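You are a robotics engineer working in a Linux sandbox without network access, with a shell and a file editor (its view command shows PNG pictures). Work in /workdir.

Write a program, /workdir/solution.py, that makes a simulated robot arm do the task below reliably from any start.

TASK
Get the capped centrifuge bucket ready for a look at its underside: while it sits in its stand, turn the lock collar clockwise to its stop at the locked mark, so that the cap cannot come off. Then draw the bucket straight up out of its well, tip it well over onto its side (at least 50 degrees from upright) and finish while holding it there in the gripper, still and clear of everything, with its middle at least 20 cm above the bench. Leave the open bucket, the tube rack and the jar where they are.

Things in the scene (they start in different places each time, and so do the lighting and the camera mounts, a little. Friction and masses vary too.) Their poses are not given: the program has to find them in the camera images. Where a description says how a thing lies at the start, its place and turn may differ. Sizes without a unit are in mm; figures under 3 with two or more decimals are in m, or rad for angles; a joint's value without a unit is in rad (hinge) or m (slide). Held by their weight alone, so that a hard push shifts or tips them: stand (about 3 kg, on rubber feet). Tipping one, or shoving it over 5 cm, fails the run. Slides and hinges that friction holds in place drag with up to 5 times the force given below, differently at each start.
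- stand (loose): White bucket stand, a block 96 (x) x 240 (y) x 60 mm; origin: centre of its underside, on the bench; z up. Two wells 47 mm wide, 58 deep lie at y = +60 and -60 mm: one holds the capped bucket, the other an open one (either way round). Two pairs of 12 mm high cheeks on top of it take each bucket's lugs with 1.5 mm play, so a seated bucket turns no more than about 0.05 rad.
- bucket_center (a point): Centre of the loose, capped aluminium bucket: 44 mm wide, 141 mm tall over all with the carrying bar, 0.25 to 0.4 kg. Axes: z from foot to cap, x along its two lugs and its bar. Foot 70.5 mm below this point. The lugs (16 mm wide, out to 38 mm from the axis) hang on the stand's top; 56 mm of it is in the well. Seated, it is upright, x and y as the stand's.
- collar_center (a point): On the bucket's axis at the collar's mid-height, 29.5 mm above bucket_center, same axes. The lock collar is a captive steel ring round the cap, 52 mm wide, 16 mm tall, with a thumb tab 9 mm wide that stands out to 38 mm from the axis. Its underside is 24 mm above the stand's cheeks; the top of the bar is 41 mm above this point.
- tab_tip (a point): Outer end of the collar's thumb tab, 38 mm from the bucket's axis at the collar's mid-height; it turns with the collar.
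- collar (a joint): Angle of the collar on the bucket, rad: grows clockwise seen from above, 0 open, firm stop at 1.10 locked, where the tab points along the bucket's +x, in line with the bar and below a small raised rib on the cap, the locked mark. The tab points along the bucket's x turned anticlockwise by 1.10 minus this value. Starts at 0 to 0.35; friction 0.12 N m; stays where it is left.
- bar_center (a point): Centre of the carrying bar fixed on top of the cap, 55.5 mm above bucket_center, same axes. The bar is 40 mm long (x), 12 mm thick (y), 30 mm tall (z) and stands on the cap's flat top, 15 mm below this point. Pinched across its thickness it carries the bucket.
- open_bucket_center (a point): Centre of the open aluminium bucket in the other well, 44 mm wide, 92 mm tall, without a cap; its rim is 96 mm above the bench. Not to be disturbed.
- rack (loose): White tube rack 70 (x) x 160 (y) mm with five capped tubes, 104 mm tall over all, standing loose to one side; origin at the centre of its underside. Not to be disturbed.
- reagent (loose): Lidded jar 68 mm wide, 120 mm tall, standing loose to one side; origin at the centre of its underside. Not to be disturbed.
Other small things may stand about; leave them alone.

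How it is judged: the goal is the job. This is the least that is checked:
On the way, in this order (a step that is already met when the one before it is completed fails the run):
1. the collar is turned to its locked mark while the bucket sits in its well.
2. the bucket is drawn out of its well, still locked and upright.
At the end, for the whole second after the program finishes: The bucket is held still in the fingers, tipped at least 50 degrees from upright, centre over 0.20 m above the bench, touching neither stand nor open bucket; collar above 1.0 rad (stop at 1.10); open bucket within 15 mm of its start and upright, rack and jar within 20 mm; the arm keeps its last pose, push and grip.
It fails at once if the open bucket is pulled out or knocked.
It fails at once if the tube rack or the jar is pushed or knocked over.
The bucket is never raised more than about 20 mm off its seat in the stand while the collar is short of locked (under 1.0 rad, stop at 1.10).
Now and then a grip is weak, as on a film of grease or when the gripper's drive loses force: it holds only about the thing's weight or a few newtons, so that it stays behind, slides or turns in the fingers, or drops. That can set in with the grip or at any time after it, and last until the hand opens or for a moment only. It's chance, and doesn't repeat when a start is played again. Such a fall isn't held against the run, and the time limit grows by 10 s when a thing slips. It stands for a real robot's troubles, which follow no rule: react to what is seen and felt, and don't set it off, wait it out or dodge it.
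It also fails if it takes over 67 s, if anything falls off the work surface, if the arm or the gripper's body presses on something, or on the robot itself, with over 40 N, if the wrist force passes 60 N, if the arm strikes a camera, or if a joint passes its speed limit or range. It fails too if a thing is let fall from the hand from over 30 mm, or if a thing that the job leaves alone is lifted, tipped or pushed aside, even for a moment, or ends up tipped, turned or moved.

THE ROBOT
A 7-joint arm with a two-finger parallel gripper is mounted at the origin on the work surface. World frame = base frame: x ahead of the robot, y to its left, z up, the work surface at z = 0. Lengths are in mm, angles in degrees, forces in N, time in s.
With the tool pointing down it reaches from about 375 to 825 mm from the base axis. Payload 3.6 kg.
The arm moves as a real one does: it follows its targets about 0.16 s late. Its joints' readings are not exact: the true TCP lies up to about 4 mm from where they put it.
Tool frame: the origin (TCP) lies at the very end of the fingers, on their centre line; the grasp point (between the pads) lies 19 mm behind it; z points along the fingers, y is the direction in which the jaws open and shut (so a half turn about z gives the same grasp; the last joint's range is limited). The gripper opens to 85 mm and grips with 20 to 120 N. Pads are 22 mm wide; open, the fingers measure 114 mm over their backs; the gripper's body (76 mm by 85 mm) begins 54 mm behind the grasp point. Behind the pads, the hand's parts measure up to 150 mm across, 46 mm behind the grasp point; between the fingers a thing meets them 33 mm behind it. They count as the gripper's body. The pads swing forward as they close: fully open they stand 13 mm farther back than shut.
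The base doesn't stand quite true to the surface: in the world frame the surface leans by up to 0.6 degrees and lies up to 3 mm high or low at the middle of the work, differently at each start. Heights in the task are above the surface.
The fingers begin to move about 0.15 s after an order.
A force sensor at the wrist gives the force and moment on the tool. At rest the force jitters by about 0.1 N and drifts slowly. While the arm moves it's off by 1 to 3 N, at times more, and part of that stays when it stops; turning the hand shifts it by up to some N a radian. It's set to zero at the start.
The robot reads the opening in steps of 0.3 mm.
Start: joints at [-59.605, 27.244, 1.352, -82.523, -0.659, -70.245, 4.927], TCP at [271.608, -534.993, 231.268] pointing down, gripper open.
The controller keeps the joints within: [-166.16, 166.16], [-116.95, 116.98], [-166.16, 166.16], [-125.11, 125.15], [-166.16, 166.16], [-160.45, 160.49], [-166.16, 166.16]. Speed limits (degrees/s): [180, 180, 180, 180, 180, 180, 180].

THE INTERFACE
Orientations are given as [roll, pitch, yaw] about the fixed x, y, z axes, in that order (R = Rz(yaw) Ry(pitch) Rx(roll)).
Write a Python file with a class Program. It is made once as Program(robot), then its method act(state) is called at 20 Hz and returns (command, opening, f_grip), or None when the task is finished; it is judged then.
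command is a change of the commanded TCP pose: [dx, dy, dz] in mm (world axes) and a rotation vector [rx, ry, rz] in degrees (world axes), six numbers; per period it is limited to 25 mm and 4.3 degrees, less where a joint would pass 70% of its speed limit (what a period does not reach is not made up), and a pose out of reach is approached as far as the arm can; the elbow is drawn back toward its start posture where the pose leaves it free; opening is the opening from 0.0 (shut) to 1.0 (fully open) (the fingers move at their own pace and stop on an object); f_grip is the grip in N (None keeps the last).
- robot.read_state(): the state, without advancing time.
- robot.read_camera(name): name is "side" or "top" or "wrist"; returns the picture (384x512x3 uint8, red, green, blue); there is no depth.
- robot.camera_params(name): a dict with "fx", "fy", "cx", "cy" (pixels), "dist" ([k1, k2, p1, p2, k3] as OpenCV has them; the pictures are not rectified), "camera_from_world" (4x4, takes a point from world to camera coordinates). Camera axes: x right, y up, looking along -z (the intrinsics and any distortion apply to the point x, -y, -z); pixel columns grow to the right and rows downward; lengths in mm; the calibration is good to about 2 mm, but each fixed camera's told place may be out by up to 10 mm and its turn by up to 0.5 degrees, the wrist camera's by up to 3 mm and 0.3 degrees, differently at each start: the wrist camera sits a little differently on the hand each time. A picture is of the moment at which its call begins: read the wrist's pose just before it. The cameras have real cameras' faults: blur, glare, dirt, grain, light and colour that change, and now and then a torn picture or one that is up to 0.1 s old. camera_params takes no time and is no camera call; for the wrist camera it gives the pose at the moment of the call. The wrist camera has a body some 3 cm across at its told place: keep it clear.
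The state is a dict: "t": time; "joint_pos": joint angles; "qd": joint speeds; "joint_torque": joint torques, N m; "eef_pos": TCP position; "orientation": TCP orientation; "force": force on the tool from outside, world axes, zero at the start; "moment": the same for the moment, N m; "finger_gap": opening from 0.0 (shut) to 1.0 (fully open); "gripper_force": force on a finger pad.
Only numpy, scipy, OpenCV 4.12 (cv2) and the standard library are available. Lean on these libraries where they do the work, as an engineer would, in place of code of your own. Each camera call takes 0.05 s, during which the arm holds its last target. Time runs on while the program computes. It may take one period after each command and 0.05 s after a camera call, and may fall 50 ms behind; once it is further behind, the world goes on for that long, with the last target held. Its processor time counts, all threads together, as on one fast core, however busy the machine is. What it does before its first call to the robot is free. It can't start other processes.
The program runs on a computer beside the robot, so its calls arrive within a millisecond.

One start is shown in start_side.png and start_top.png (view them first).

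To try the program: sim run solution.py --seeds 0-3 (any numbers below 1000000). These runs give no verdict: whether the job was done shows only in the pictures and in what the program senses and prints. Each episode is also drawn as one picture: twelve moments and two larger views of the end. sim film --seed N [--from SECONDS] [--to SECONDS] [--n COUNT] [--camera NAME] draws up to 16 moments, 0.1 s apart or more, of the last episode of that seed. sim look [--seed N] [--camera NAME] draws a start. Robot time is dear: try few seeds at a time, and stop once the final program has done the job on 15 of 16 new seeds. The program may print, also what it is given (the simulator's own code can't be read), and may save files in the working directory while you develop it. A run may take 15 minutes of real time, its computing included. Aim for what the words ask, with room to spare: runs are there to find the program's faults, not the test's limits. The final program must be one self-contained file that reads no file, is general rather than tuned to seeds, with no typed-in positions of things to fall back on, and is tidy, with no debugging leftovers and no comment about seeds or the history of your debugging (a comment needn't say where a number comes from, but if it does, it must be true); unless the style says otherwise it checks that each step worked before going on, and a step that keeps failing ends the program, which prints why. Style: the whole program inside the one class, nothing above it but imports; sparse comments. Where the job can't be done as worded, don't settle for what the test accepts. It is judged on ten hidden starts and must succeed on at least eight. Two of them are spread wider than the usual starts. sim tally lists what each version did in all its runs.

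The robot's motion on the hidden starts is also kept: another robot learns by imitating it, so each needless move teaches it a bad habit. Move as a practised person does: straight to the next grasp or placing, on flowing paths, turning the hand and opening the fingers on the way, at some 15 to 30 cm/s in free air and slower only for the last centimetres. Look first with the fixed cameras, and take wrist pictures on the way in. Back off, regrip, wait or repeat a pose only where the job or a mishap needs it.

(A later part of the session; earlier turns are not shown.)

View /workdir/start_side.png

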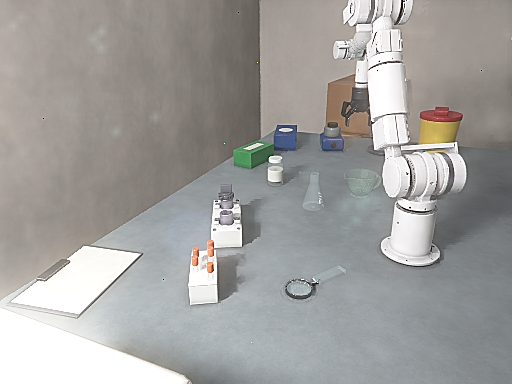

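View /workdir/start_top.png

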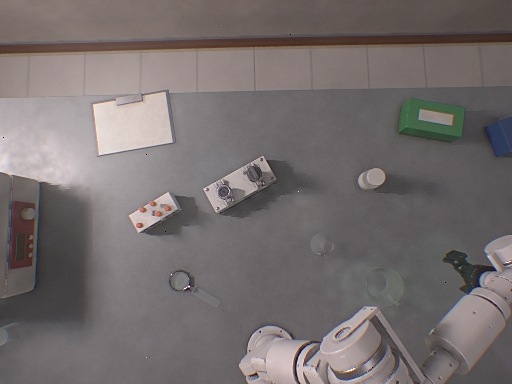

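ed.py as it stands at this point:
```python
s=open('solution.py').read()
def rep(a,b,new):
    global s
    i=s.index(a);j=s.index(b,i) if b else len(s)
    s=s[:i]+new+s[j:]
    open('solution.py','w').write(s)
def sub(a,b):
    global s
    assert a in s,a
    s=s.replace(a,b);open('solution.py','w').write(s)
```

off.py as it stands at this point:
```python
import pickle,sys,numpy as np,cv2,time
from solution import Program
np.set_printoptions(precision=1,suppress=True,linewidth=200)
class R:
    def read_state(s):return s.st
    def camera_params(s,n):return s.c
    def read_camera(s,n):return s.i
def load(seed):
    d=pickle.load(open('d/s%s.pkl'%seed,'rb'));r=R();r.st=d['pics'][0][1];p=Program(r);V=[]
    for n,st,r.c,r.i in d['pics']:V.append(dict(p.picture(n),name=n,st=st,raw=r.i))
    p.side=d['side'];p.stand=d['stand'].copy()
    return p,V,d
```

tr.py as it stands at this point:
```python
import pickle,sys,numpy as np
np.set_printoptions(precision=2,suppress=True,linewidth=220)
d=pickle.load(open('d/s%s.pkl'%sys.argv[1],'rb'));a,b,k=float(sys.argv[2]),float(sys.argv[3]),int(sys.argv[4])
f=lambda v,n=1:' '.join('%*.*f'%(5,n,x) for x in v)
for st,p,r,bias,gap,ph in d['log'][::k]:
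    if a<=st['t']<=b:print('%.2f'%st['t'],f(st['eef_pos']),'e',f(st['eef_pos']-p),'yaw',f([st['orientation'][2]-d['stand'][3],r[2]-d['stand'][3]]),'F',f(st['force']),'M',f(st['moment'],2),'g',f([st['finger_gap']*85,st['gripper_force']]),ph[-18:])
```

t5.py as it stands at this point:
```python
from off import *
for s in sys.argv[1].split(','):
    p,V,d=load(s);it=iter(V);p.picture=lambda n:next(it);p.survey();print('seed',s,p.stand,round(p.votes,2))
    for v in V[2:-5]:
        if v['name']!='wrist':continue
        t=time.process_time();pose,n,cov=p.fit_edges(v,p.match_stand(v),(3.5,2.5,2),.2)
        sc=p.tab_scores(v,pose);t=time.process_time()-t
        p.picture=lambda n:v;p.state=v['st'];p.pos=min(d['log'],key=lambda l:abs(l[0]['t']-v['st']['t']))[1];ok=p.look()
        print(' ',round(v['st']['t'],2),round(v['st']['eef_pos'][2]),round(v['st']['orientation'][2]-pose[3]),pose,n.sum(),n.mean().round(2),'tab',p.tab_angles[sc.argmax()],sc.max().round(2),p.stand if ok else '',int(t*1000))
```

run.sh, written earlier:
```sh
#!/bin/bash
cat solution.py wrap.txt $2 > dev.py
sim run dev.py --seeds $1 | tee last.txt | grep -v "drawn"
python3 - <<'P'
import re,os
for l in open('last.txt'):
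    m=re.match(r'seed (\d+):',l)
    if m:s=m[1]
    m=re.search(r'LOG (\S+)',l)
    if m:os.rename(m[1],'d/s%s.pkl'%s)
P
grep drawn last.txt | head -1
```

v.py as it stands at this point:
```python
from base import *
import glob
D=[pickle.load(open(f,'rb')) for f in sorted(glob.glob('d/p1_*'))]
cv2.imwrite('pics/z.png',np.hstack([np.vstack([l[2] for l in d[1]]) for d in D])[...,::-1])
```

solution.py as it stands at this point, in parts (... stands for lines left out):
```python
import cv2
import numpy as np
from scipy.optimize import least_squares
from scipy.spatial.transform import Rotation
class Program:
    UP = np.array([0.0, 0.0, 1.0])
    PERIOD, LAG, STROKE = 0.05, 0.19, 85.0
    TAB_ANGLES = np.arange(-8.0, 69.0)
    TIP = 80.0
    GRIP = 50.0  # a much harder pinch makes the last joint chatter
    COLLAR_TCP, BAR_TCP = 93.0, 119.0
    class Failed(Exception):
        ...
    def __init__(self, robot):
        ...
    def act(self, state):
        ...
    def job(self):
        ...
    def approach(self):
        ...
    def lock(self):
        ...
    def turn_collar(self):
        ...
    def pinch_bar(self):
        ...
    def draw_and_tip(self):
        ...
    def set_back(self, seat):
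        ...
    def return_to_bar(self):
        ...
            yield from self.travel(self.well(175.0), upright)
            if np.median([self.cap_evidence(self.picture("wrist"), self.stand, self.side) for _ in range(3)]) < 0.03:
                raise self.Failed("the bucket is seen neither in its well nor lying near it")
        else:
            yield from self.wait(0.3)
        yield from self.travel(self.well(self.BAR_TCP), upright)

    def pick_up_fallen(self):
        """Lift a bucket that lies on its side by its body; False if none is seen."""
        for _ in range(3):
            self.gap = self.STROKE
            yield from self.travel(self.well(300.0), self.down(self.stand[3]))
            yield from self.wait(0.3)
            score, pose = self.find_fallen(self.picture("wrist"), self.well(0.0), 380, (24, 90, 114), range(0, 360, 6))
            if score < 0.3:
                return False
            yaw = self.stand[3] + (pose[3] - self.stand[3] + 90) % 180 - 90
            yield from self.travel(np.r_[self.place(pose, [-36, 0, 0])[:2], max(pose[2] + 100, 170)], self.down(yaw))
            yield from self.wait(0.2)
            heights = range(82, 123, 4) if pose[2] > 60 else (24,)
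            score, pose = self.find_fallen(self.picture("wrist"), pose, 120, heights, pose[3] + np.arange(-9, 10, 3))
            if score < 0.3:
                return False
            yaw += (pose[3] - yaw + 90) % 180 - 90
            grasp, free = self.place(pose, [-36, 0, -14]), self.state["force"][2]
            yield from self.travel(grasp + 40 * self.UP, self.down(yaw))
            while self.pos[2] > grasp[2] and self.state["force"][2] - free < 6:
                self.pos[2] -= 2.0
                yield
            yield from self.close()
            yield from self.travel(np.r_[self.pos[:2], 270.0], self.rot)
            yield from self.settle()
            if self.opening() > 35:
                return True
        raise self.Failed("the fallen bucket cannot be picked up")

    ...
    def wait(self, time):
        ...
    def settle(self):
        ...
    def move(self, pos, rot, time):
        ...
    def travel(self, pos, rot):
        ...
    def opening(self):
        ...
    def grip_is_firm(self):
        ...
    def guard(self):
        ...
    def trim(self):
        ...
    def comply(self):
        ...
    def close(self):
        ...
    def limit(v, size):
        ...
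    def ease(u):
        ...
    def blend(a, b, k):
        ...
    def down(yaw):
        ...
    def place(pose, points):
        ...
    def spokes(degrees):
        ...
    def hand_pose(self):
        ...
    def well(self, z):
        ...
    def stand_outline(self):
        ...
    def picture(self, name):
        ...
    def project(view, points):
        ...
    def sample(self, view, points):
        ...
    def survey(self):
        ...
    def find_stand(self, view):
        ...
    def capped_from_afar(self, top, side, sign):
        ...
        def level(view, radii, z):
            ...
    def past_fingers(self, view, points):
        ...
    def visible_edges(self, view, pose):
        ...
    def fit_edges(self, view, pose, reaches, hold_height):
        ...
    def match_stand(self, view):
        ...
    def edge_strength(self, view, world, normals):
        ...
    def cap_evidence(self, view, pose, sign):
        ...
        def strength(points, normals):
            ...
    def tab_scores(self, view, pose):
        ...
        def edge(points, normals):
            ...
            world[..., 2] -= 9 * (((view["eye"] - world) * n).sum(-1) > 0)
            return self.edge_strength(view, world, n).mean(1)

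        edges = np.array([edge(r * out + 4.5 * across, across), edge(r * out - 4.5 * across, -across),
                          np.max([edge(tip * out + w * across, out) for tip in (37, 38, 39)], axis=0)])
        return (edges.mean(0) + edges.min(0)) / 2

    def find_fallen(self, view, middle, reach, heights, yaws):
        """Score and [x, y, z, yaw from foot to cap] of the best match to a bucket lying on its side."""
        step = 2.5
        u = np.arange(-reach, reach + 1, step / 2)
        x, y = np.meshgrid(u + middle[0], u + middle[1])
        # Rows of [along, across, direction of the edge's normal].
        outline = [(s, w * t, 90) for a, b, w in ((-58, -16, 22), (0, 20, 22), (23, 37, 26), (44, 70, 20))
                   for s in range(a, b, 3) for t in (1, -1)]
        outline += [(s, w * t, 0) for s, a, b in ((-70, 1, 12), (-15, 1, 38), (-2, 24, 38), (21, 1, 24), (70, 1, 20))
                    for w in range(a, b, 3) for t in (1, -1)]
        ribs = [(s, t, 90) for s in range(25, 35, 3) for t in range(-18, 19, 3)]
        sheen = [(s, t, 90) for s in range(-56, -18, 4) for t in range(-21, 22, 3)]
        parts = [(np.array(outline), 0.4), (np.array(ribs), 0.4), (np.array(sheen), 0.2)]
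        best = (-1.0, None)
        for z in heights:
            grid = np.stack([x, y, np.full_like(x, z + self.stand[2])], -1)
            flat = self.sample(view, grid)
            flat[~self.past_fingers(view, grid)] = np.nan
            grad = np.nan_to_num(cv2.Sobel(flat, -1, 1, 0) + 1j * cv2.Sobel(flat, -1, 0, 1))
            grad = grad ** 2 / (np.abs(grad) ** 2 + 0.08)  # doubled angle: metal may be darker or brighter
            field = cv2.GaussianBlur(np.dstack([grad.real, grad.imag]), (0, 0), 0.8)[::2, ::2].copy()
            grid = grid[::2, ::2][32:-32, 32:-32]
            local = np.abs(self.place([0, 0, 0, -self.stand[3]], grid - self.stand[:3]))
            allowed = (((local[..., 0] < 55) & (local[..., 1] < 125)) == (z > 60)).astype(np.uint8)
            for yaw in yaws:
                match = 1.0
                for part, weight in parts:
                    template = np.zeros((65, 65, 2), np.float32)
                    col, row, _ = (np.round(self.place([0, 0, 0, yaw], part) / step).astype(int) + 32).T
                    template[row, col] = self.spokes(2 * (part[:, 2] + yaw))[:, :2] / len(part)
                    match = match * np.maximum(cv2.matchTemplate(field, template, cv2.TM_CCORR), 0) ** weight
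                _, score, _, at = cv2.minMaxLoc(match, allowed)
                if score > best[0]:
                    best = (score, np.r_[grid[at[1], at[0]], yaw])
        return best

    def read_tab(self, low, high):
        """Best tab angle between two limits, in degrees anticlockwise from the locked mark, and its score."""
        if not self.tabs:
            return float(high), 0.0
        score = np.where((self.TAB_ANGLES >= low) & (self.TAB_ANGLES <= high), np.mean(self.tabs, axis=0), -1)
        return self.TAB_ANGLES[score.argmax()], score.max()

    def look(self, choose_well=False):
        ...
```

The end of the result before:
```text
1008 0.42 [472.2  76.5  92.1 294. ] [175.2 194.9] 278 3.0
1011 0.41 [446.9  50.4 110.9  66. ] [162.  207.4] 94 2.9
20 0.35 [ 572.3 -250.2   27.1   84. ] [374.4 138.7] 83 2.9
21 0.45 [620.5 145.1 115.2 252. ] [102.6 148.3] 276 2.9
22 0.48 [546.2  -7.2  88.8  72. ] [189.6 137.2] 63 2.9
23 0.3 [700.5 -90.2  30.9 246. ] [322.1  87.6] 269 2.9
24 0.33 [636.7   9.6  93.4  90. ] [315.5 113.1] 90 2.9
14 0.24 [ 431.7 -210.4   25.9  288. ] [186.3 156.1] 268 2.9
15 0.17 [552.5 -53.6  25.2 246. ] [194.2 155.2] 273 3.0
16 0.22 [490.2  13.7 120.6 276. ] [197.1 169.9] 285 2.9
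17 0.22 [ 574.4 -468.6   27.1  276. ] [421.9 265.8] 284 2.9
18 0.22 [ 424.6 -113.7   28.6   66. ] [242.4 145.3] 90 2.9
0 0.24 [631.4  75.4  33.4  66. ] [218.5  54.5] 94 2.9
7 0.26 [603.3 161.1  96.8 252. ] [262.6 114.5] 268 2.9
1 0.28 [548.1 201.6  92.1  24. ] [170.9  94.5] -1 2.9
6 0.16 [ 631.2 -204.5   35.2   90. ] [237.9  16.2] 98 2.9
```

```bash
cd /workdir; python3 - <<'E'
from ed import *
rep("    def find_fallen(","    def read_tab(",'''    def line_field(self, view, grid, fine):
        """Edge directions on a plane as doubled angles, since metal may be darker or brighter than its ground."""
        flat = self.sample(view, grid)
        flat[~self.past_fingers(view, grid)] = np.nan
        if fine:
            flat = flat - cv2.GaussianBlur(flat, (7, 7), 1.5)
        grad = np.nan_to_num(cv2.Sobel(flat, -1, 1, 0) + 1j * cv2.Sobel(flat, -1, 0, 1))
        grad = grad ** 2 / (np.abs(grad) ** 2 + 0.06)
        return cv2.GaussianBlur(np.dstack([grad.real, grad.imag]), (0, 0), 0.8)[::2, ::2].copy()

    def find_fallen(self, view, middle, reach, z, yaws):
        """Score and [x, y, z, yaw from foot to cap] of the best match to a bucket lying with its axis at z."""
        step = 2.5
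        u = np.arange(-reach - 32 * step, reach + 32 * step + 1, step / 2)
        x, y = np.meshgrid(u + middle[0], u + middle[1])
        grid = np.stack([x, y, np.full_like(x, z + self.stand[2])], -1)
        # Rows of [along, across, direction of the edge's normal].
        outline = [(s, w * t, 90) for a, b, w in ((-58, -16, 22), (0, 20, 22), (23, 37, 26), (44, 70, 20))
                   for s in range(a, b, 3) for t in (1, -1)]
        outline += [(s, w * t, 0) for s, a, b in ((-70, 1, 12), (-15, 24, 38), (-2, 24, 38), (70, 1, 20))
                    for w in range(a, b, 3) for t in (1, -1)]
        ribs = [(s, t, 90) for s in range(25, 35, 3) for t in range(-18, 19, 3)]
        sheen = [(s, t, 90) for s in range(-56, -18, 4) for t in range(-21, 22, 3)]
        level, crest = self.line_field(view, grid, False), self.line_field(view, grid + 22 * self.UP, True)
        best = (-1.0, None)
        for yaw in yaws:
            match = 1.0
            for part, field, weight in ((outline, level, 0.35), (ribs, crest, 0.45), (sheen, level, 0.2)):
                part, template = np.array(part), np.zeros((65, 65, 2), np.float32)
                col, row, _ = (np.round(self.place([0, 0, 0, yaw], part) / step).astype(int) + 32).T
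                template[row, col] = self.spokes(2 * (part[:, 2] + yaw))[:, :2] / len(part)
                match = match * np.maximum(cv2.matchTemplate(field, template, cv2.TM_CCORR), 0) ** weight
            _, score, _, (col, row) = cv2.minMaxLoc(match)
            if score > best[0]:
                best = (score, np.r_[grid[2 * row + 64, 2 * col + 64], yaw])
        return best

''')
rep("    def pick_up_fallen(","            yaw += (pose[3]",'''    def pick_up_fallen(self):
        """Lift a bucket that lies on its side by its body; False if none is seen."""
        def search(places, yaws):
            view = self.picture("wrist")
            return max((self.find_fallen(view, *place, yaws) for place in places), key=lambda found: found[0])

        for _ in range(3):
            self.gap = self.STROKE
            yield from self.travel(self.well(300.0), self.down(self.stand[3]))
            yield from self.wait(0.3)
            score, pose = search([(self.well(0.0), 280, 24), (self.stand, 125, 90), (self.stand, 125, 114)],
                                 range(0, 360, 8))
            if score < 0.26:
                return False
            yaw = self.stand[3] + (pose[3] - self.stand[3] + 90) % 180 - 90
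            yield from self.travel(np.r_[self.place(pose, [-36, 0, 0])[:2], max(pose[2] + 100, 170)], self.down(yaw))
            yield from self.wait(0.3)
            heights = range(82, 123, 4) if pose[2] > 60 else [24]
            score, pose = search([(pose, 30, z) for z in heights], pose[3] + np.arange(-9, 10, 3))
            if score < 0.24:
                return False
''')
E
cat > t10.py <<'E'
from off import *
for s,k in ((1008,-1),(1011,-1),(20,-1),(21,-1),(22,-1),(23,-1),(24,-1),(14,3),(15,3),(16,3),(17,4),(18,4),(0,4),(7,4),(1,5),(6,4)):
    p,V,d=load(s if s!=1008 else 108);t=time.process_time();o=max((p.find_fallen(V[k],*a,range(0,360,8)) for a in [(p.well(0.0), 280, 24), (p.stand, 125, 90), (p.stand, 125, 114)]),key=lambda f:f[0]);print(s,round(o[0],2),o[1],p.project(V[k],o[1][:3]),round(o[1][3]-p.stand[3]),round(time.process_time()-t,1))
E
python3 t10.py
```

```text
1008 0.44 [444.7  71.5  26.1 296. ] [190.3 199.5] 280 1.3
1011 0.38 [457.2  48.6  86.9  72. ] [165.1 182. ] 100 1.3
20 0.54 [ 574.8 -270.2   27.1  272. ] [390.9 136.8] 271 1.3
21 0.46 [618.  172.6  25.2 248. ] [115.5 144.2] 272 1.4
22 0.52 [544.7  -7.8  88.8  72. ] [190.1 138.6] 63 1.3
23 0.34 [700.5 -90.2  30.9 248. ] [322.1  87.6] 271 1.3
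24 0.35 [601.6  52.1  93.4 272. ] [273.7 147.2] 272 1.4
14 0.28 [ 489.2 -402.9   25.9   72. ] [377.3 139.5] 52 1.3
15 0.22 [625.    3.9  25.2 328. ] [141.7  74.2] 355 1.3
16 0.24 [500.4  19.5 120.6 280. ] [194.8 155.1] 289 1.3
17 0.22 [ 719.4 -253.6   27.1   96. ] [320.4  57.3] 104 1.3
18 0.24 [432.1 -31.2  28.6 336. ] [162.5 122.7] 360 1.3
0 0.28 [620.9  47.4  99.4  64. ] [241.7  77. ] 92 1.3
7 0.3 [620.8 181.1  30.8  88. ] [249.2  80.8] 104 1.3
1 0.31 [551.1 194.8 116.1  24. ] [171.5 103.6] -1 1.3
6 0.16 [ 566.2 -239.5   35.2  352. ] [244.1 101.3] 360 1.3
```

```bash
cd /workdir; python3 - <<'E'
from ed import *
sub('''        outline = [(s, w * t, 90) for a, b, w in ((-58, -16, 22), (0, 20, 22), (23, 37, 26), (44, 70, 20))
                   for s in range(a, b, 3) for t in (1, -1)]
        outline += [(s, w * t, 0) for s, a, b in ((-70, 1, 12), (-15, 24, 38), (-2, 24, 38), (70, 1, 20))
                    for w in range(a, b, 3) for t in (1, -1)]''','''        sides = [(s, w * t, 90) for a, b, w in ((-58, -16, 22), (0, 20, 22), (23, 37, 26), (44, 70, 20))
                 for s in range(a, b, 3) for t in (1, -1)]
        ends = [(s, w * t, 0) for s, a, b in ((-70, 1, 12), (-15, 24, 38), (-2, 24, 38), (70, 1, 20))
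                for w in range(a, b, 3) for t in (1, -1)]''')
sub("((outline, level, 0.35), (ribs, crest, 0.45), (sheen, level, 0.2))","parts")
sub("        best = (-1.0, None)\n        for yaw in yaws:\n            match = 1.0",'''        parts = (sides, level, 0.2), (ends, level, 0.25), (ribs, crest, 0.4), (sheen, level, 0.15)
        places = grid[64:-64:2, 64:-64:2]
        over_stand = (np.abs(self.place([0, 0, 0, -self.stand[3]], places - self.stand[:3]))[..., :2] < [58, 130]).all(-1)
        best = (-1.0, None)
        for yaw in yaws:
            match = (over_stand == (z > 60)).astype(np.float32)''')
sub("grid[2 * row + 64, 2 * col + 64]","places[row, col]")
E
python3 t10.py
```

```text
1008 0.41 [465.7  69.2  92.1 304. ] [183.4 205.6] 288 1.6
1011 0.3 [447.2  51.1  86.9  80. ] [169.7 195.4] 108 1.7
20 0.52 [ 574.8 -270.2   27.1  272. ] [390.9 136.8] 271 1.6
21 0.36 [617.5 134.8 115.2 248. ] [113.4 146.8] 272 1.7
22 0.47 [544.7  -7.8  88.8  72. ] [190.1 138.6] 63 1.6
23 0.27 [710.5 239.8  30.9  88. ] [ 78.2 185.1] 111 1.7
24 0.32 [601.6  49.6  93.4 272. ] [276.  147.2] 272 1.6
14 0.2 [ 489.2 -400.4   25.9   72. ] [375.  139.1] 52 1.6
15 0.15 [599.4   2.6 115.2 328. ] [103.6 109.2] 355 1.8
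16 0.22 [497.9  17.  120.6 280. ] [196.7 159.3] 289 1.7
17 0.21 [ 707.9 -231.7   93.1   88. ] [304.2  53.5] 96 1.7
18 0.21 [484.5 -39.  118.6 248. ] [148.2  67. ] 272 1.7
0 0.2 [600.9  72.4  99.4  64. ] [201.9  91.7] 92 1.7
7 0.23 [603.3 121.1  30.8 240. ] [297.8 124.4] 256 1.7
1 0.28 [548.6 207.3  92.1  16. ] [167.9  87. ] -9 1.8
6 0.15 [ 539.3 -195.   125.2  352. ] [168.9 119.3] 360 1.8
```

```bash
cd /workdir; sed -i 's/score < 0.26/score < 0.24/' solution.py; ./run.sh 20-25 x_drop.txt | grep -v WEAK;  python3 - <<'E'
import pickle,numpy as np,cv2
P=[pickle.load(open('d/s%d.pkl'%s,'rb'))['pics'] for s in range(20,26)]
cv2.imwrite('pics/z.png',np.vstack([np.hstack([P[i][-2][3],P[i][-1][3],P[i+1][-2][3],P[i+1][-1][3]]) for i in (0,2,4)])[...,::-1])
E
```

View /workdir/pics/z.png

```text
seed 20: ran (16.4 s)
  peaks (forces smoothed over 0.04 s; joint_speed as a share of its limit): {'wrist_N': 10.07, 'joint_speed': 0.51}
  printed:
    turn True tab0 52.0 turned 53.9 stand [563.8, -20.2, 2.7, 0.8] 10; tab 2.0 0.45 1; tab 28.0 0.18 1; The grip gives way; setting the bucket back.
    The grip gives way; setting the bucket back.
    LOG d/r_328729.pkl side -1 -2.41 [563.9 -20.3   2.6   0.8] gap 11.1 F [-3.5 -2.1 -6.2] M [ 1.57 -0.05 -0.03] q [  34.   47.  -26. -101.  -61.  -77.   50.]
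seed 21: stopped at 19.43 s: the force at the wrist passed 60 N (19.43 s, 2.03 s of it while the program computed)
  peaks (forces smoothed over 0.04 s; joint_speed as a share of its limit): {'wrist_N': 62.34, 'joint_speed': 0.5}
  printed:
    turn True tab0 51.0 turned 53.5 stand [582.6, 87.7, 0.7, -24.3] 10; tab 1.0 0.3 1; tab 11.0 0.22 1; The bucket slipped from the fingers.
    fallen 0.22 [618.0, 218.0, 25.0, 56.0]; fallen 0.32 [620.0, 158.0, 91.0, 72.0]; fallen 0.29 [618.0, 143.0, 115.0, 72.0]; fallen 0.32 [635.0, 163.0, 83.0, 81.0]; fallen 0.32 [633.0, 160.0, 87.0, 81.0]; fallen 0.3 [630.0, 160.0, 91.0, 81.0]; fallen 0.3 [633.0, 155.0, 95.0, 78.0]; fallen 0.3 [630.0, 153.0, 99.0, 78.0]; fallen 0.29 [630.0, 148.0, 103.0, 72.0]; fallen 0.28 [630.0, 145.0, 107.0, 72.0]; fallen 0.29 [625.0, 145.0, 111.0, 72.0]; fallen 0.27 [610.0, 143.0, 115.0, 78.0]; fallen 0.31 [610.0, 140.0, 119.0, 78.0]; fallen 0.32 [608.0, 138.0, 123.0, 78.0]; 
seed 22: ran (20.73 s, 1.98 s of it while the program computed)
  peaks (forces smoothed over 0.04 s; joint_speed as a share of its limit): {'wrist_N': 6.71, 'joint_speed': 0.39}
  printed:
    turn True tab0 59.0 turned 62.9 stand [524.8, 2.2, -1.1, 8.5] 10; tab 1.0 0.37 1; tab 24.0 0.24 1; The bucket slipped from the fingers.
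    fallen 0.23 [594.0, -22.0, 23.0, 104.0]; fallen 0.48 [550.0, 5.0, 89.0, 64.0]; fallen 0.39 [555.0, -5.0, 113.0, 56.0]; fallen 0.44 [547.0, 2.0, 81.0, 70.0]; fallen 0.45 [547.0, 2.0, 85.0, 70.0]; fallen 0.44 [550.0, 2.0, 89.0, 67.0]; fallen 0.43 [550.0, 2.0, 93.0, 64.0]; fallen 0.41 [550.0, 2.0, 97.0, 64.0]; fallen 0.41 [552.0, 2.0, 101.0, 64.0]; fallen 0.39 [552.0, 2.0, 105.0, 64.0]; fallen 0.38 [552.0, 2.0, 109.0, 64.0]; fallen 0.35 [552.0, 2.0, 113.0, 64.0]; fallen 0.31 [555.0, -0.0, 117.0, 64.0]; fallen 0.3 [550.0, 2.0, 121.0, 58.0]; LOG d/r_99183.pkl side -1 -2.44 [524.7   2.3  -1.1   8.5] gap 42.4 F [ 2.6  0.7 -3. ] M [-0.08 -0.02 -0.09] q [  1.  19.  -0. -90.   0. -71. -69.]
seed 23: ran (16.47 s, 0.07 s of it while the program computed)
  peaks (forces smoothed over 0.04 s; joint_speed as a share of its limit): {'wrist_N': 11.5, 'joint_speed': 0.37}
  printed:
    turn True tab0 49.0 turned 53.2 stand [656.1, -25.0, 6.7, -22.9] 7; tab -1.0 0.34 2; tab 52.0 0.0 2; The grip gives way; setting the bucket back.
    No firm grip on the bar; gripping it again.
    LOG d/r_194563.pkl side 1 0.83 [656.1 -24.9   6.7 -22.9] gap 10.4 F [-3.  -0.4  1.3] M [-1.38  0.47 -0.01] q [-37.  40.  30. -88.  71. -66. -30.]
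seed 24: ran (21.01 s, 2.11 s of it while the program computed)
  peaks (forces smoothed over 0.04 s; joint_speed as a share of its limit): {'wrist_N': 14.17, 'joint_speed': 0.32}
  printed:
    turn True tab0 55.0 turned 57.0 stand [593.9, 32.1, 3.4, -0.1] 9; tab -1.0 0.1 1; tab 12.0 0.02 1; The bucket slipped from the fingers.
    fallen 0.22 [497.0, 342.0, 27.0, 72.0]; fallen 0.31 [602.0, 50.0, 93.0, 272.0]; fallen 0.3 [607.0, 55.0, 117.0, 272.0]; fallen 0.29 [602.0, 47.0, 85.0, 278.0]; fallen 0.29 [602.0, 47.0, 89.0, 278.0]; fallen 0.28 [602.0, 45.0, 93.0, 278.0]; fallen 0.28 [602.0, 45.0, 97.0, 278.0]; fallen 0.26 [602.0, 45.0, 101.0, 278.0]; fallen 0.24 [599.0, 47.0, 105.0, 278.0]; fallen 0.26 [599.0, 47.0, 109.0, 278.0]; fallen 0.25 [599.0, 47.0, 113.0, 278.0]; fallen 0.28 [597.0, 47.0, 117.0, 278.0]; fallen 0.25 [597.0, 47.0, 121.0, 278.0]; fallen 0.21 [597.0, 47.0, 125.0, 278.0]; LOG d/r_75915.pkl side 1 1.58 [594.1  32.1   3.4  -0.1] gap 41.8 F [ 0.2  1.  -3.9] M [ 0.13  0.   -0.  ] q [ 13.  27.  -0. -78.  -0. -76.  95.]
seed 25: ran (14.89 s, 1.64 s of it while the program computed)
  peaks (forces smoothed over 0.04 s; joint_speed as a share of its limit): {'wrist_N': 59.94, 'joint_speed': 0.32}
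  printed:
    turn True tab0 61.0 turned 63.6 stand [553.5, -105.6, 4.1, -8.2] 11; tab 0.0 0.3 1; tab 11.0 0.18 1; The bucket slipped from the fingers.
    fallen 0.22 [480.0, -164.0, 28.0, 272.0]; fallen 0.21 [514.0, -133.0, 94.0, 88.0]; fallen 0.23 [524.0, -128.0, 118.0, 88.0]; Stopped: the hand ran into something
    LOG d/r_1632.pkl side 1 3.28 [ 553.8 -105.5    4.1   -8.1] gap 69.9 F [-1.9 -0.4 39.8] M [1.46 0.22 0.06] q [ -1.  25.   1. -92.  -1. -62.   9.]
6 run
seed 20 drawn, picture: /workdir/pics/film_69_20.png
```

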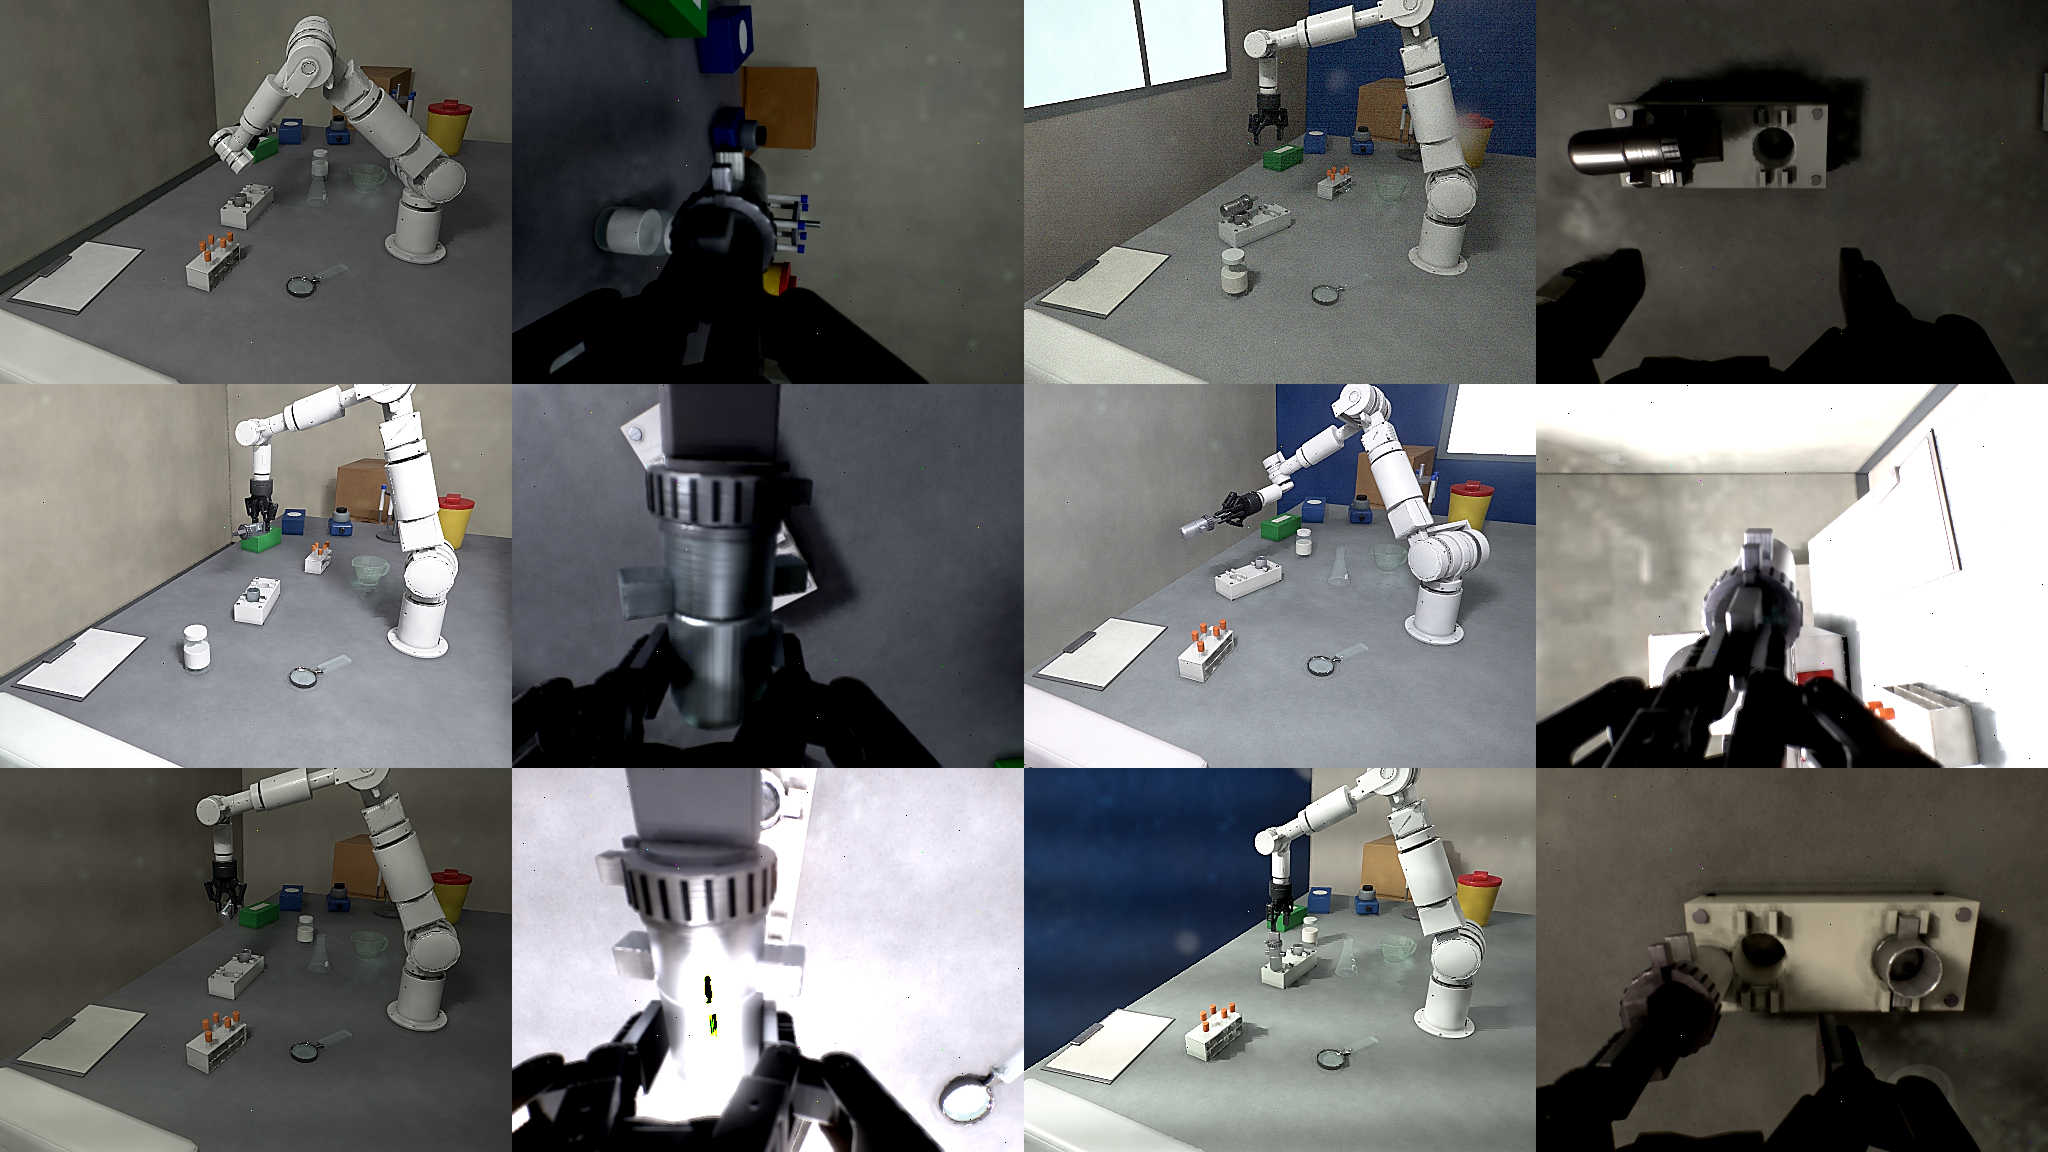

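```bash
cd /workdir; python3 tr.py 20 6.5 12 2 | cut -c1-24,43-200; echo; python3 tr.py 23 7.2 9.2 1| cut -c1-24,43-200; python3 t5.py 23 2>&1 | sed 's/^/ /' | head -3; sed -i 's/tab_angles/TAB_ANGLES/' t5.py; python3 t5.py 23
```

```text
6.50 564.6 -80.1 121.6 e yaw  -0.1  -0.0 F  -3.4  -3.2   0.0 M -0.03  0.04 -0.05 g  27.5   0.0 pinch_bar/close
6.60 564.7 -80.0 121.7 e yaw  -0.1  -0.0 F  -3.1  -2.1   0.4 M  0.16  0.06 -0.06 g  12.3   0.7 pinch_bar/close
6.70 564.7 -80.0 121.8 e yaw  -0.2  -0.0 F  -3.6  -3.2   0.3 M -0.04  0.06 -0.06 g  11.1  52.4 pinch_bar/close
6.80 564.7 -80.0 121.9 e yaw  -0.3  -0.0 F  -3.4  -3.1   0.7 M -0.02  0.05 -0.05 g  11.1  52.5 draw_and_tip
6.90 564.7 -79.9 122.0 e yaw  -0.2  -0.0 F  -3.3  -3.4  -2.2 M -0.08  0.02 -0.05 g  11.4  25.4 draw_and_tip
7.00 564.5 -80.0 124.6 e yaw  -0.2  -0.0 F  -3.7  -3.4  -1.0 M -0.05  0.04 -0.06 g  11.4  21.8 w_and_tip/set_back
7.10 564.8 -80.0 127.6 e yaw  -0.2  -0.0 F  -3.6  -3.3  -1.3 M -0.01  0.05 -0.06 g  11.4  19.6 w_and_tip/set_back
7.20 564.8 -80.0 127.7 e yaw  -0.2  -0.0 F  -3.5  -3.3   0.3 M  0.01  0.05 -0.07 g  11.4  19.8 w_and_tip/set_back
7.30 564.8 -80.0 127.7 e yaw  -0.1  -0.0 F  -3.7  -3.2   0.8 M  0.00  0.05 -0.07 g  11.4  19.9 w_and_tip/set_back
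7.40 566.2 -80.2 127.6 e yaw  -0.1  -0.0 F  -4.1  -2.9   2.2 M  0.00  0.16 -0.06 g  11.4  20.0 return_to_bar/wait
7.50 566.4 -80.1 125.8 e yaw  -0.1  -0.0 F  -3.3  -3.2   2.6 M -0.02  0.02 -0.07 g  11.4  22.8 return_to_bar/wait
7.60 565.9 -80.1 123.8 e yaw  -0.1  -0.0 F  -3.0  -3.5  -0.5 M -0.02  0.04 -0.05 g  17.4   0.0 return_to_bar/wait
7.70 565.3 -80.0 122.7 e yaw  -0.1  -0.0 F  -3.3  -3.1  -0.1 M -0.03  0.04 -0.05 g  32.3   0.0 to_bar/travel/move
7.80 565.0 -80.1 122.1 e yaw  -0.1  -0.0 F  -3.3  -3.1   0.1 M -0.03  0.03 -0.05 g  47.2   0.0 to_bar/travel/move
7.90 564.9 -80.0 121.9 e yaw  -0.1  -0.0 F  -3.4  -3.1   0.2 M -0.03  0.04 -0.05 g  61.7   0.0 to_bar/travel/move
8.00 564.8 -80.1 121.8 e yaw  -0.1  -0.0 F  -3.5  -3.1   0.0 M -0.03  0.04 -0.05 g  69.9   0.0 to_bar/travel/move
8.10 564.8 -80.1 121.7 e yaw  -0.1  -0.0 F  -3.4  -3.2   0.1 M -0.03  0.04 -0.05 g  69.9   0.0 to_bar/travel/move
8.20 564.9 -80.1 121.7 e yaw  -0.1   0.0 F  -3.2  -3.1   0.1 M -0.03  0.03 -0.05 g  69.9   0.0 pinch_bar/close
8.30 564.9 -80.1 121.7 e yaw  -0.1   0.0 F  -3.5  -3.2   0.2 M -0.03  0.04 -0.05 g  69.9   0.0 pinch_bar/close
8.40 564.9 -80.1 121.7 e yaw  -0.1   0.0 F  -3.5  -3.3   0.1 M -0.03  0.03 -0.05 g  64.3   0.0 pinch_bar/close
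8.50 564.8 -80.1 121.6 e yaw  -0.1   0.0 F  -3.5  -3.2   0.1 M -0.04  0.04 -0.04 g  49.7   0.0 pinch_bar/close
8.60 564.8 -80.1 121.6 e yaw  -0.1   0.0 F  -3.4  -3.1   0.0 M -0.03  0.03 -0.05 g  34.5   0.0 pinch_bar/close
8.70 564.8 -80.1 121.5 e yaw  -0.1   0.0 F  -3.3  -3.3  -0.1 M -0.03  0.03 -0.05 g  30.1   0.0 pinch_bar/close
8.80 564.8 -80.1 121.5 e yaw  -0.1   0.0 F  -3.5  -3.2  -0.1 M -0.04  0.03 -0.05 g  16.8   0.0 pinch_bar/close
8.90 564.9 -80.2 121.6 e yaw  -0.1   0.0 F  -3.6  -3.4   3.6 M -0.05  0.02 -0.05 g  11.1  51.4 pinch_bar/close
9.00 564.8 -80.2 121.6 e yaw  -0.1   0.0 F  -3.4  -3.3   3.9 M -0.01  0.05 -0.06 g  11.1  51.3 draw_and_tip
9.10 564.9 -80.2 121.6 e yaw  -0.1   0.0 F  -3.3  -3.3   3.8 M -0.03  0.04 -0.05 g  11.1  51.4 draw_and_tip
9.20 563.7 -80.0 121.7 e yaw  -0.1   0.0 F  -2.8  -3.0  -2.3 M -0.04 -0.01 -0.05 g  11.4  27.3 draw_and_tip
9.30 562.1 -79.8 127.0 e yaw  -0.1   0.0 F  -3.0  -2.2  -2.3 M -0.01  0.06 -0.05 g  11.4  22.7 w_and_tip/set_back
9.40 563.3 -79.9 133.2 e yaw  -0.1   0.0 F  -3.6  -2.7   0.0 M  0.03  0.06 -0.05 g  11.4  18.4 w_and_tip/set_back
9.50 563.4 -79.8 133.6 e yaw  -0.1   0.0 F  -3.6  -2.9   0.6 M  0.04  0.06 -0.04 g  11.4  25.0 w_and_tip/set_back
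9.60 564.9 -80.1 133.6 e yaw  -0.1   0.0 F  -4.2  -3.4   0.7 M -0.01  0.19 -0.05 g  11.1  25.8 w_and_tip/set_back
9.70 566.7 -80.3 133.0 e yaw  -0.1   0.0 F  -3.9  -3.1   3.2 M  0.05  0.10 -0.06 g  11.1  26.6 return_to_bar/wait
9.80 566.7 -80.2 131.0 e yaw  -0.1   0.0 F  -3.4  -3.4  -1.5 M -0.08  0.05 -0.05 g  11.1  28.0 return_to_bar/wait
9.90 565.9 -80.1 131.0 e yaw  -0.1   0.0 F  -3.5  -3.5   0.3 M -0.04  0.04 -0.05 g  17.1   0.0 return_to_bar/wait
10.00 564.5 -80.1 131.0 7 yaw  -0.1   0.0 F  -3.3  -3.3   0.4 M -0.04  0.04 -0.05 g  32.0   0.0 to_bar/travel/move
10.10 564.0 -80.1 131.0 1 yaw  -0.1   0.0 F  -3.3  -3.3  -0.0 M -0.03  0.04 -0.05 g  46.8   0.0 to_bar/travel/move
10.20 564.0 -80.0 131.0 9 yaw  -0.1   0.0 F  -3.3  -3.3  -0.1 M -0.03  0.04 -0.05 g  61.4   0.0 to_bar/travel/move
10.30 564.7 -80.1 131.0 9 yaw  -0.1   0.0 F  -3.4  -4.0  -0.0 M -0.03  0.04 -0.05 g  69.9   0.0 to_bar/travel/move
10.40 566.6 -80.2 130.6 0 yaw  -0.1   0.0 F  -3.5  -3.7   1.1 M -0.03  0.03 -0.05 g  69.9   0.0 to_bar/travel/move
10.50 566.3 -80.2 127.5 8 yaw  -0.1   0.0 F  -3.3  -3.9   0.3 M -0.03  0.04 -0.05 g  69.9   0.0 to_bar/travel/move
10.60 565.7 -80.1 124.5 8 yaw  -0.1   0.0 F  -3.4  -3.3  -0.1 M -0.03  0.03 -0.04 g  69.9   0.0 pinch_bar/close
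10.70 565.3 -80.1 122.9 3 yaw  -0.1   0.0 F  -3.4  -3.2  -0.2 M -0.03  0.04 -0.05 g  69.9   0.0 pinch_bar/close
10.80 565.1 -80.1 122.3 7 yaw  -0.1   0.0 F  -3.6  -3.2   0.2 M -0.03  0.05 -0.05 g  57.0   0.0 pinch_bar/close
10.90 565.0 -80.0 122.0 4 yaw  -0.1   0.0 F  -3.6  -3.3  -0.0 M -0.03  0.04 -0.05 g  42.1   0.0 pinch_bar/close
11.00 564.9 -80.0 121.9 2 yaw  -0.1   0.0 F  -3.4  -3.4  -0.0 M -0.04  0.04 -0.05 g  26.9   0.0 pinch_bar/close
11.10 564.9 -80.0 121.8 2 yaw  -0.1   0.0 F  -3.7  -3.3   0.1 M -0.11  0.03 -0.05 g  12.0   0.4 pinch_bar/close
11.20 564.9 -80.2 121.9 3 yaw  -0.1   0.0 F  -3.6  -3.1   4.1 M -0.03  0.07 -0.05 g  11.1  51.0 pinch_bar/close
11.30 564.9 -80.2 121.9 8 yaw  -0.1   0.0 F  -3.6  -3.4   3.4 M -0.08  0.06 -0.04 g  11.1  51.0 draw_and_tip
11.40 564.9 -80.2 121.9 8 yaw  -0.1   0.0 F  -3.6  -3.7   3.7 M -0.14  0.07 -0.05 g  11.1  51.0 draw_and_tip
11.50 563.5 -80.0 122.0 8 yaw  -0.1   0.0 F  -1.7  -3.6  -0.3 M -0.07 -0.39 -0.05 g  11.1  50.7 draw_and_tip
11.60 562.5 -79.6 126.5 1 yaw   0.0   0.0 F  -1.4  -3.9  -4.0 M -0.14 -0.54 -0.05 g  11.1  50.0 draw_and_tip
11.70 562.8 -79.7 136.8 4 yaw   0.0   0.0 F  -2.3  -3.7  -4.4 M -0.03 -0.07 -0.05 g  11.1  50.1 draw_and_tip
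11.80 563.3 -79.9 149.7 6 yaw  -0.0   0.0 F  -3.7  -2.2  -3.2 M -0.03  0.03 -0.05 g  11.1  50.1 draw_and_tip
11.90 564.0 -80.0 164.2 9 yaw  -0.1   0.0 F  -3.2  -2.1  -4.1 M -0.04  0.02 -0.04 g  11.1  50.1 draw_and_tip
12.00 564.1 -79.9 179.3 9 yaw  -0.1   0.0 F  -4.0  -3.9  -3.9 M -0.04  0.03 -0.05 g  11.1  50.1 draw_and_tip

7.22 679.4  30.2 125.2 e yaw  -0.1  -0.0 F  -1.8   2.7  -0.3 M -0.02 -0.02  0.10 g  63.0   0.0 pinch_bar/close
7.28 679.4  30.3 125.2 e yaw  -0.1  -0.0 F  -1.6   2.5  -0.2 M -0.02 -0.01  0.09 g  63.0   0.0 pinch_bar/close
7.33 679.5  30.5 125.3 e yaw  -0.1  -0.0 F  -1.6   2.3  -0.1 M -0.02 -0.02  0.09 g  57.3   0.0 pinch_bar/close
7.38 679.5  30.7 125.4 e yaw  -0.1  -0.0 F  -1.7   2.6  -0.1 M -0.01 -0.01  0.10 g  50.0   0.0 pinch_bar/close
7.42 679.6  30.9 125.5 e yaw  -0.0  -0.0 F  -1.5   2.9  -0.5 M -0.01 -0.01  0.10 g  42.4   0.0 pinch_bar/close
7.47 679.6  31.0 125.5 e yaw  -0.0  -0.0 F  -1.7   2.7  -0.3 M -0.02 -0.01  0.10 g  34.8   0.0 pinch_bar/close
7.53 679.7  31.0 125.6 e yaw  -0.0  -0.0 F  -1.7   2.4  -0.4 M -0.01 -0.01  0.10 g  27.5   0.0 pinch_bar/close
7.58 679.8  31.0 125.7 e yaw  -0.1  -0.0 F  -1.7   2.4  -0.3 M -0.02 -0.01  0.10 g  19.9   0.0 pinch_bar/close
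7.62 679.8  31.0 125.7 e yaw  -0.1  -0.0 F  -1.2   1.7   0.3 M -0.14 -0.02  0.10 g  12.3   1.4 pinch_bar/close
7.67 679.7  30.8 125.9 e yaw  -0.2  -0.0 F  -1.8   2.4  -0.1 M -0.06  0.02  0.09 g  10.8  52.0 pinch_bar/close
7.72 679.7  30.8 125.9 e yaw  -0.2  -0.0 F  -1.8   2.5   1.1 M -0.06  0.00  0.09 g  10.8  52.1 pinch_bar/close
7.78 679.7  30.8 125.9 e yaw  -0.2  -0.0 F  -1.8   2.4   1.1 M -0.05  0.00  0.09 g  10.8  52.1 draw_and_tip
7.83 679.7  30.8 125.9 e yaw  -0.2  -0.0 F  -1.9   2.3   0.8 M -0.08 -0.01  0.09 g  10.8  52.1 draw_and_tip
7.88 679.7  30.8 125.9 e yaw  -0.0  -0.0 F  -2.0   2.3  -1.1 M -0.09 -0.04  0.09 g  10.8  52.0 draw_and_tip
7.92 679.7  30.9 126.0 e yaw  -0.0  -0.0 F  -1.7   2.4  -3.4 M -0.06 -0.02  0.10 g  11.1  43.8 draw_and_tip
7.97 679.6  31.0 126.5 e yaw  -0.0  -0.0 F  -1.6   2.6  -2.6 M -0.05 -0.02  0.09 g  11.4  23.3 draw_and_tip
8.03 679.1  31.0 127.8 e yaw  -0.0  -0.0 F  -1.4   3.1  -3.0 M  0.04 -0.10  0.09 g  11.4  21.2 w_and_tip/set_back
8.07 678.5  31.0 130.1 e yaw  -0.0  -0.0 F  -1.4   2.9  -2.6 M  0.05 -0.04  0.10 g  11.4  19.6 w_and_tip/set_back
8.12 678.8  31.0 133.0 e yaw  -0.0  -0.0 F  -2.0   2.6  -1.1 M  0.00  0.01  0.11 g  11.4  17.8 w_and_tip/set_back
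8.18 679.1  30.8 134.6 e yaw  -0.0  -0.0 F  -1.8   2.7  -1.2 M -0.01  0.01  0.11 g  11.4  16.9 w_and_tip/set_back
8.22 679.2  30.8 134.7 e yaw  -0.0  -0.0 F  -2.1   3.2   0.7 M  0.03  0.02  0.11 g  11.4  17.1 w_and_tip/set_back
8.28 679.2  30.8 134.7 e yaw  -0.0  -0.0 F  -2.1   3.0   0.9 M  0.03  0.02  0.11 g  11.4  17.1 w_and_tip/set_back
8.32 679.2  30.8 134.7 e yaw  -0.0  -0.0 F  -2.0   3.1   0.9 M  0.04  0.02  0.11 g  11.4  17.1 w_and_tip/set_back
8.38 679.2  30.8 134.7 e yaw  -0.0  -0.0 F  -2.9   2.8   1.2 M  0.04  0.10  0.11 g  11.4  19.7 w_and_tip/set_back
8.43 679.9  30.8 134.7 e yaw  -0.1  -0.0 F  -3.1   2.3   1.4 M -0.05  0.24  0.10 g  11.4  20.4 w_and_tip/set_back
8.47 680.6  30.7 134.5 e yaw  -0.1  -0.0 F  -2.9   2.6   2.2 M -0.08  0.18  0.10 g  11.4  20.6 w_and_tip/set_back
8.53 680.9  30.6 133.7 e yaw  -0.1  -0.0 F  -1.6   2.4   2.4 M -0.12  0.05  0.10 g  11.4  21.1 w_and_tip/set_back
8.57 680.8  30.5 132.4 e yaw  -0.1  -0.0 F  -1.9   2.0   2.2 M -0.11 -0.01  0.11 g  11.4  22.1 w_and_tip/set_back
8.62 680.6  30.6 130.9 e yaw  -0.1  -0.0 F  -1.5   2.6   2.5 M -0.09 -0.02  0.11 g  11.4  23.3 return_to_bar/wait
8.68 680.3  30.7 129.4 e yaw  -0.1  -0.0 F  -1.5   2.9   2.3 M -0.06 -0.03  0.11 g  11.4  24.4 return_to_bar/wait
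8.72 680.1  30.7 128.1 e yaw  -0.1  -0.0 F  -1.5   2.3   2.4 M -0.06 -0.04  0.11 g  11.4  25.5 return_to_bar/wait
8.78 680.1  30.8 127.3 e yaw  -0.1  -0.0 F  -1.9   2.5   2.7 M -0.04 -0.03  0.11 g  11.4  26.3 return_to_bar/wait
8.82 679.8  30.9 126.3 e yaw  -0.1  -0.0 F  -2.2   3.0  -0.5 M -0.01 -0.01  0.10 g  17.4   0.0 return_to_bar/wait
8.88 679.5  31.0 125.7 e yaw  -0.1  -0.0 F  -1.9   2.8  -0.2 M -0.01 -0.01  0.10 g  24.7   0.0 return_to_bar/wait
8.93 679.4  31.0 125.4 e yaw  -0.1  -0.0 F  -1.8   2.5   0.1 M -0.01 -0.02  0.10 g  32.0   0.0 to_bar/travel/move
8.97 679.4  30.9 125.3 e yaw  -0.1  -0.0 F  -1.7   2.5   0.0 M -0.02 -0.01  0.10 g  39.6   0.0 to_bar/travel/move
9.03 679.4  30.9 125.2 e yaw  -0.1  -0.0 F  -1.9   2.8  -0.0 M -0.01 -0.01  0.10 g  46.8   0.0 to_bar/travel/move
9.07 679.4  30.9 125.2 e yaw  -0.1  -0.0 F  -1.8   2.8  -0.1 M -0.01 -0.02  0.11 g  54.4   0.0 to_bar/travel/move
9.12 679.4  30.9 125.1 e yaw  -0.1  -0.0 F  -1.8   2.8  -0.0 M -0.01 -0.02  0.10 g  61.7   0.0 to_bar/travel/move
9.18 679.4  30.9 125.1 e yaw  -0.1  -0.0 F  -1.9   2.8   0.2 M -0.02 -0.01  0.11 g  68.7   0.0 to_bar/travel/move
 seed 23 [657.8 -27.7   0.  -22.8] 0.3
 Traceback (most recent call last):
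   File "/workdir/t5.py", line 9, in <module>
seed 23 [657.8 -27.7   0.  -22.8] 0.3
  2.38 233 30 [656.5 -25.8   8.9 -22.4] 97 0.61 tab -8.0 0.0  26
  2.52 229 36 [655.5 -27.    5.2 -22.5] 114 0.6 tab 44.0 0.13  23
  2.67 224 40 [655.  -27.8   3.  -22.8] 70 0.33 tab -6.0 0.3  25
  2.83 216 42 [659.1 -25.8  12.3 -23. ] 56 0.29 tab 53.0 0.06  23
  2.98 204 44 [657.6 -24.5  10.7 -23.2] 80 0.43 tab -6.0 0.18  24
  3.12 190 46 [656.7 -24.1   3.  -22.5] 110 0.6 tab 49.0 0.55  25
  3.27 175 47 [656.  -24.8   8.  -23.2] 103 0.61 tab 4.0 0.35  24
  3.42 161 48 [655.5 -24.8   6.8 -23.4] 95 0.59 tab 5.0 0.31  24
  3.58 147 48 [655.8 -24.6   6.6 -23.1] 79 0.52 tab 5.0 0.23  23
  3.73 136 49 [655.9 -24.7   6.8 -23.1] 97 0.65 tab -8.0 0.36  25
  6.78 116 -1 [656.  -24.3   6.4 -23.2] 43 0.3 tab -6.0 0.19  23
  6.88 122 0 [656.1 -25.7   5.1 -22.9] 46 0.29 tab -4.0 0.28  23
```

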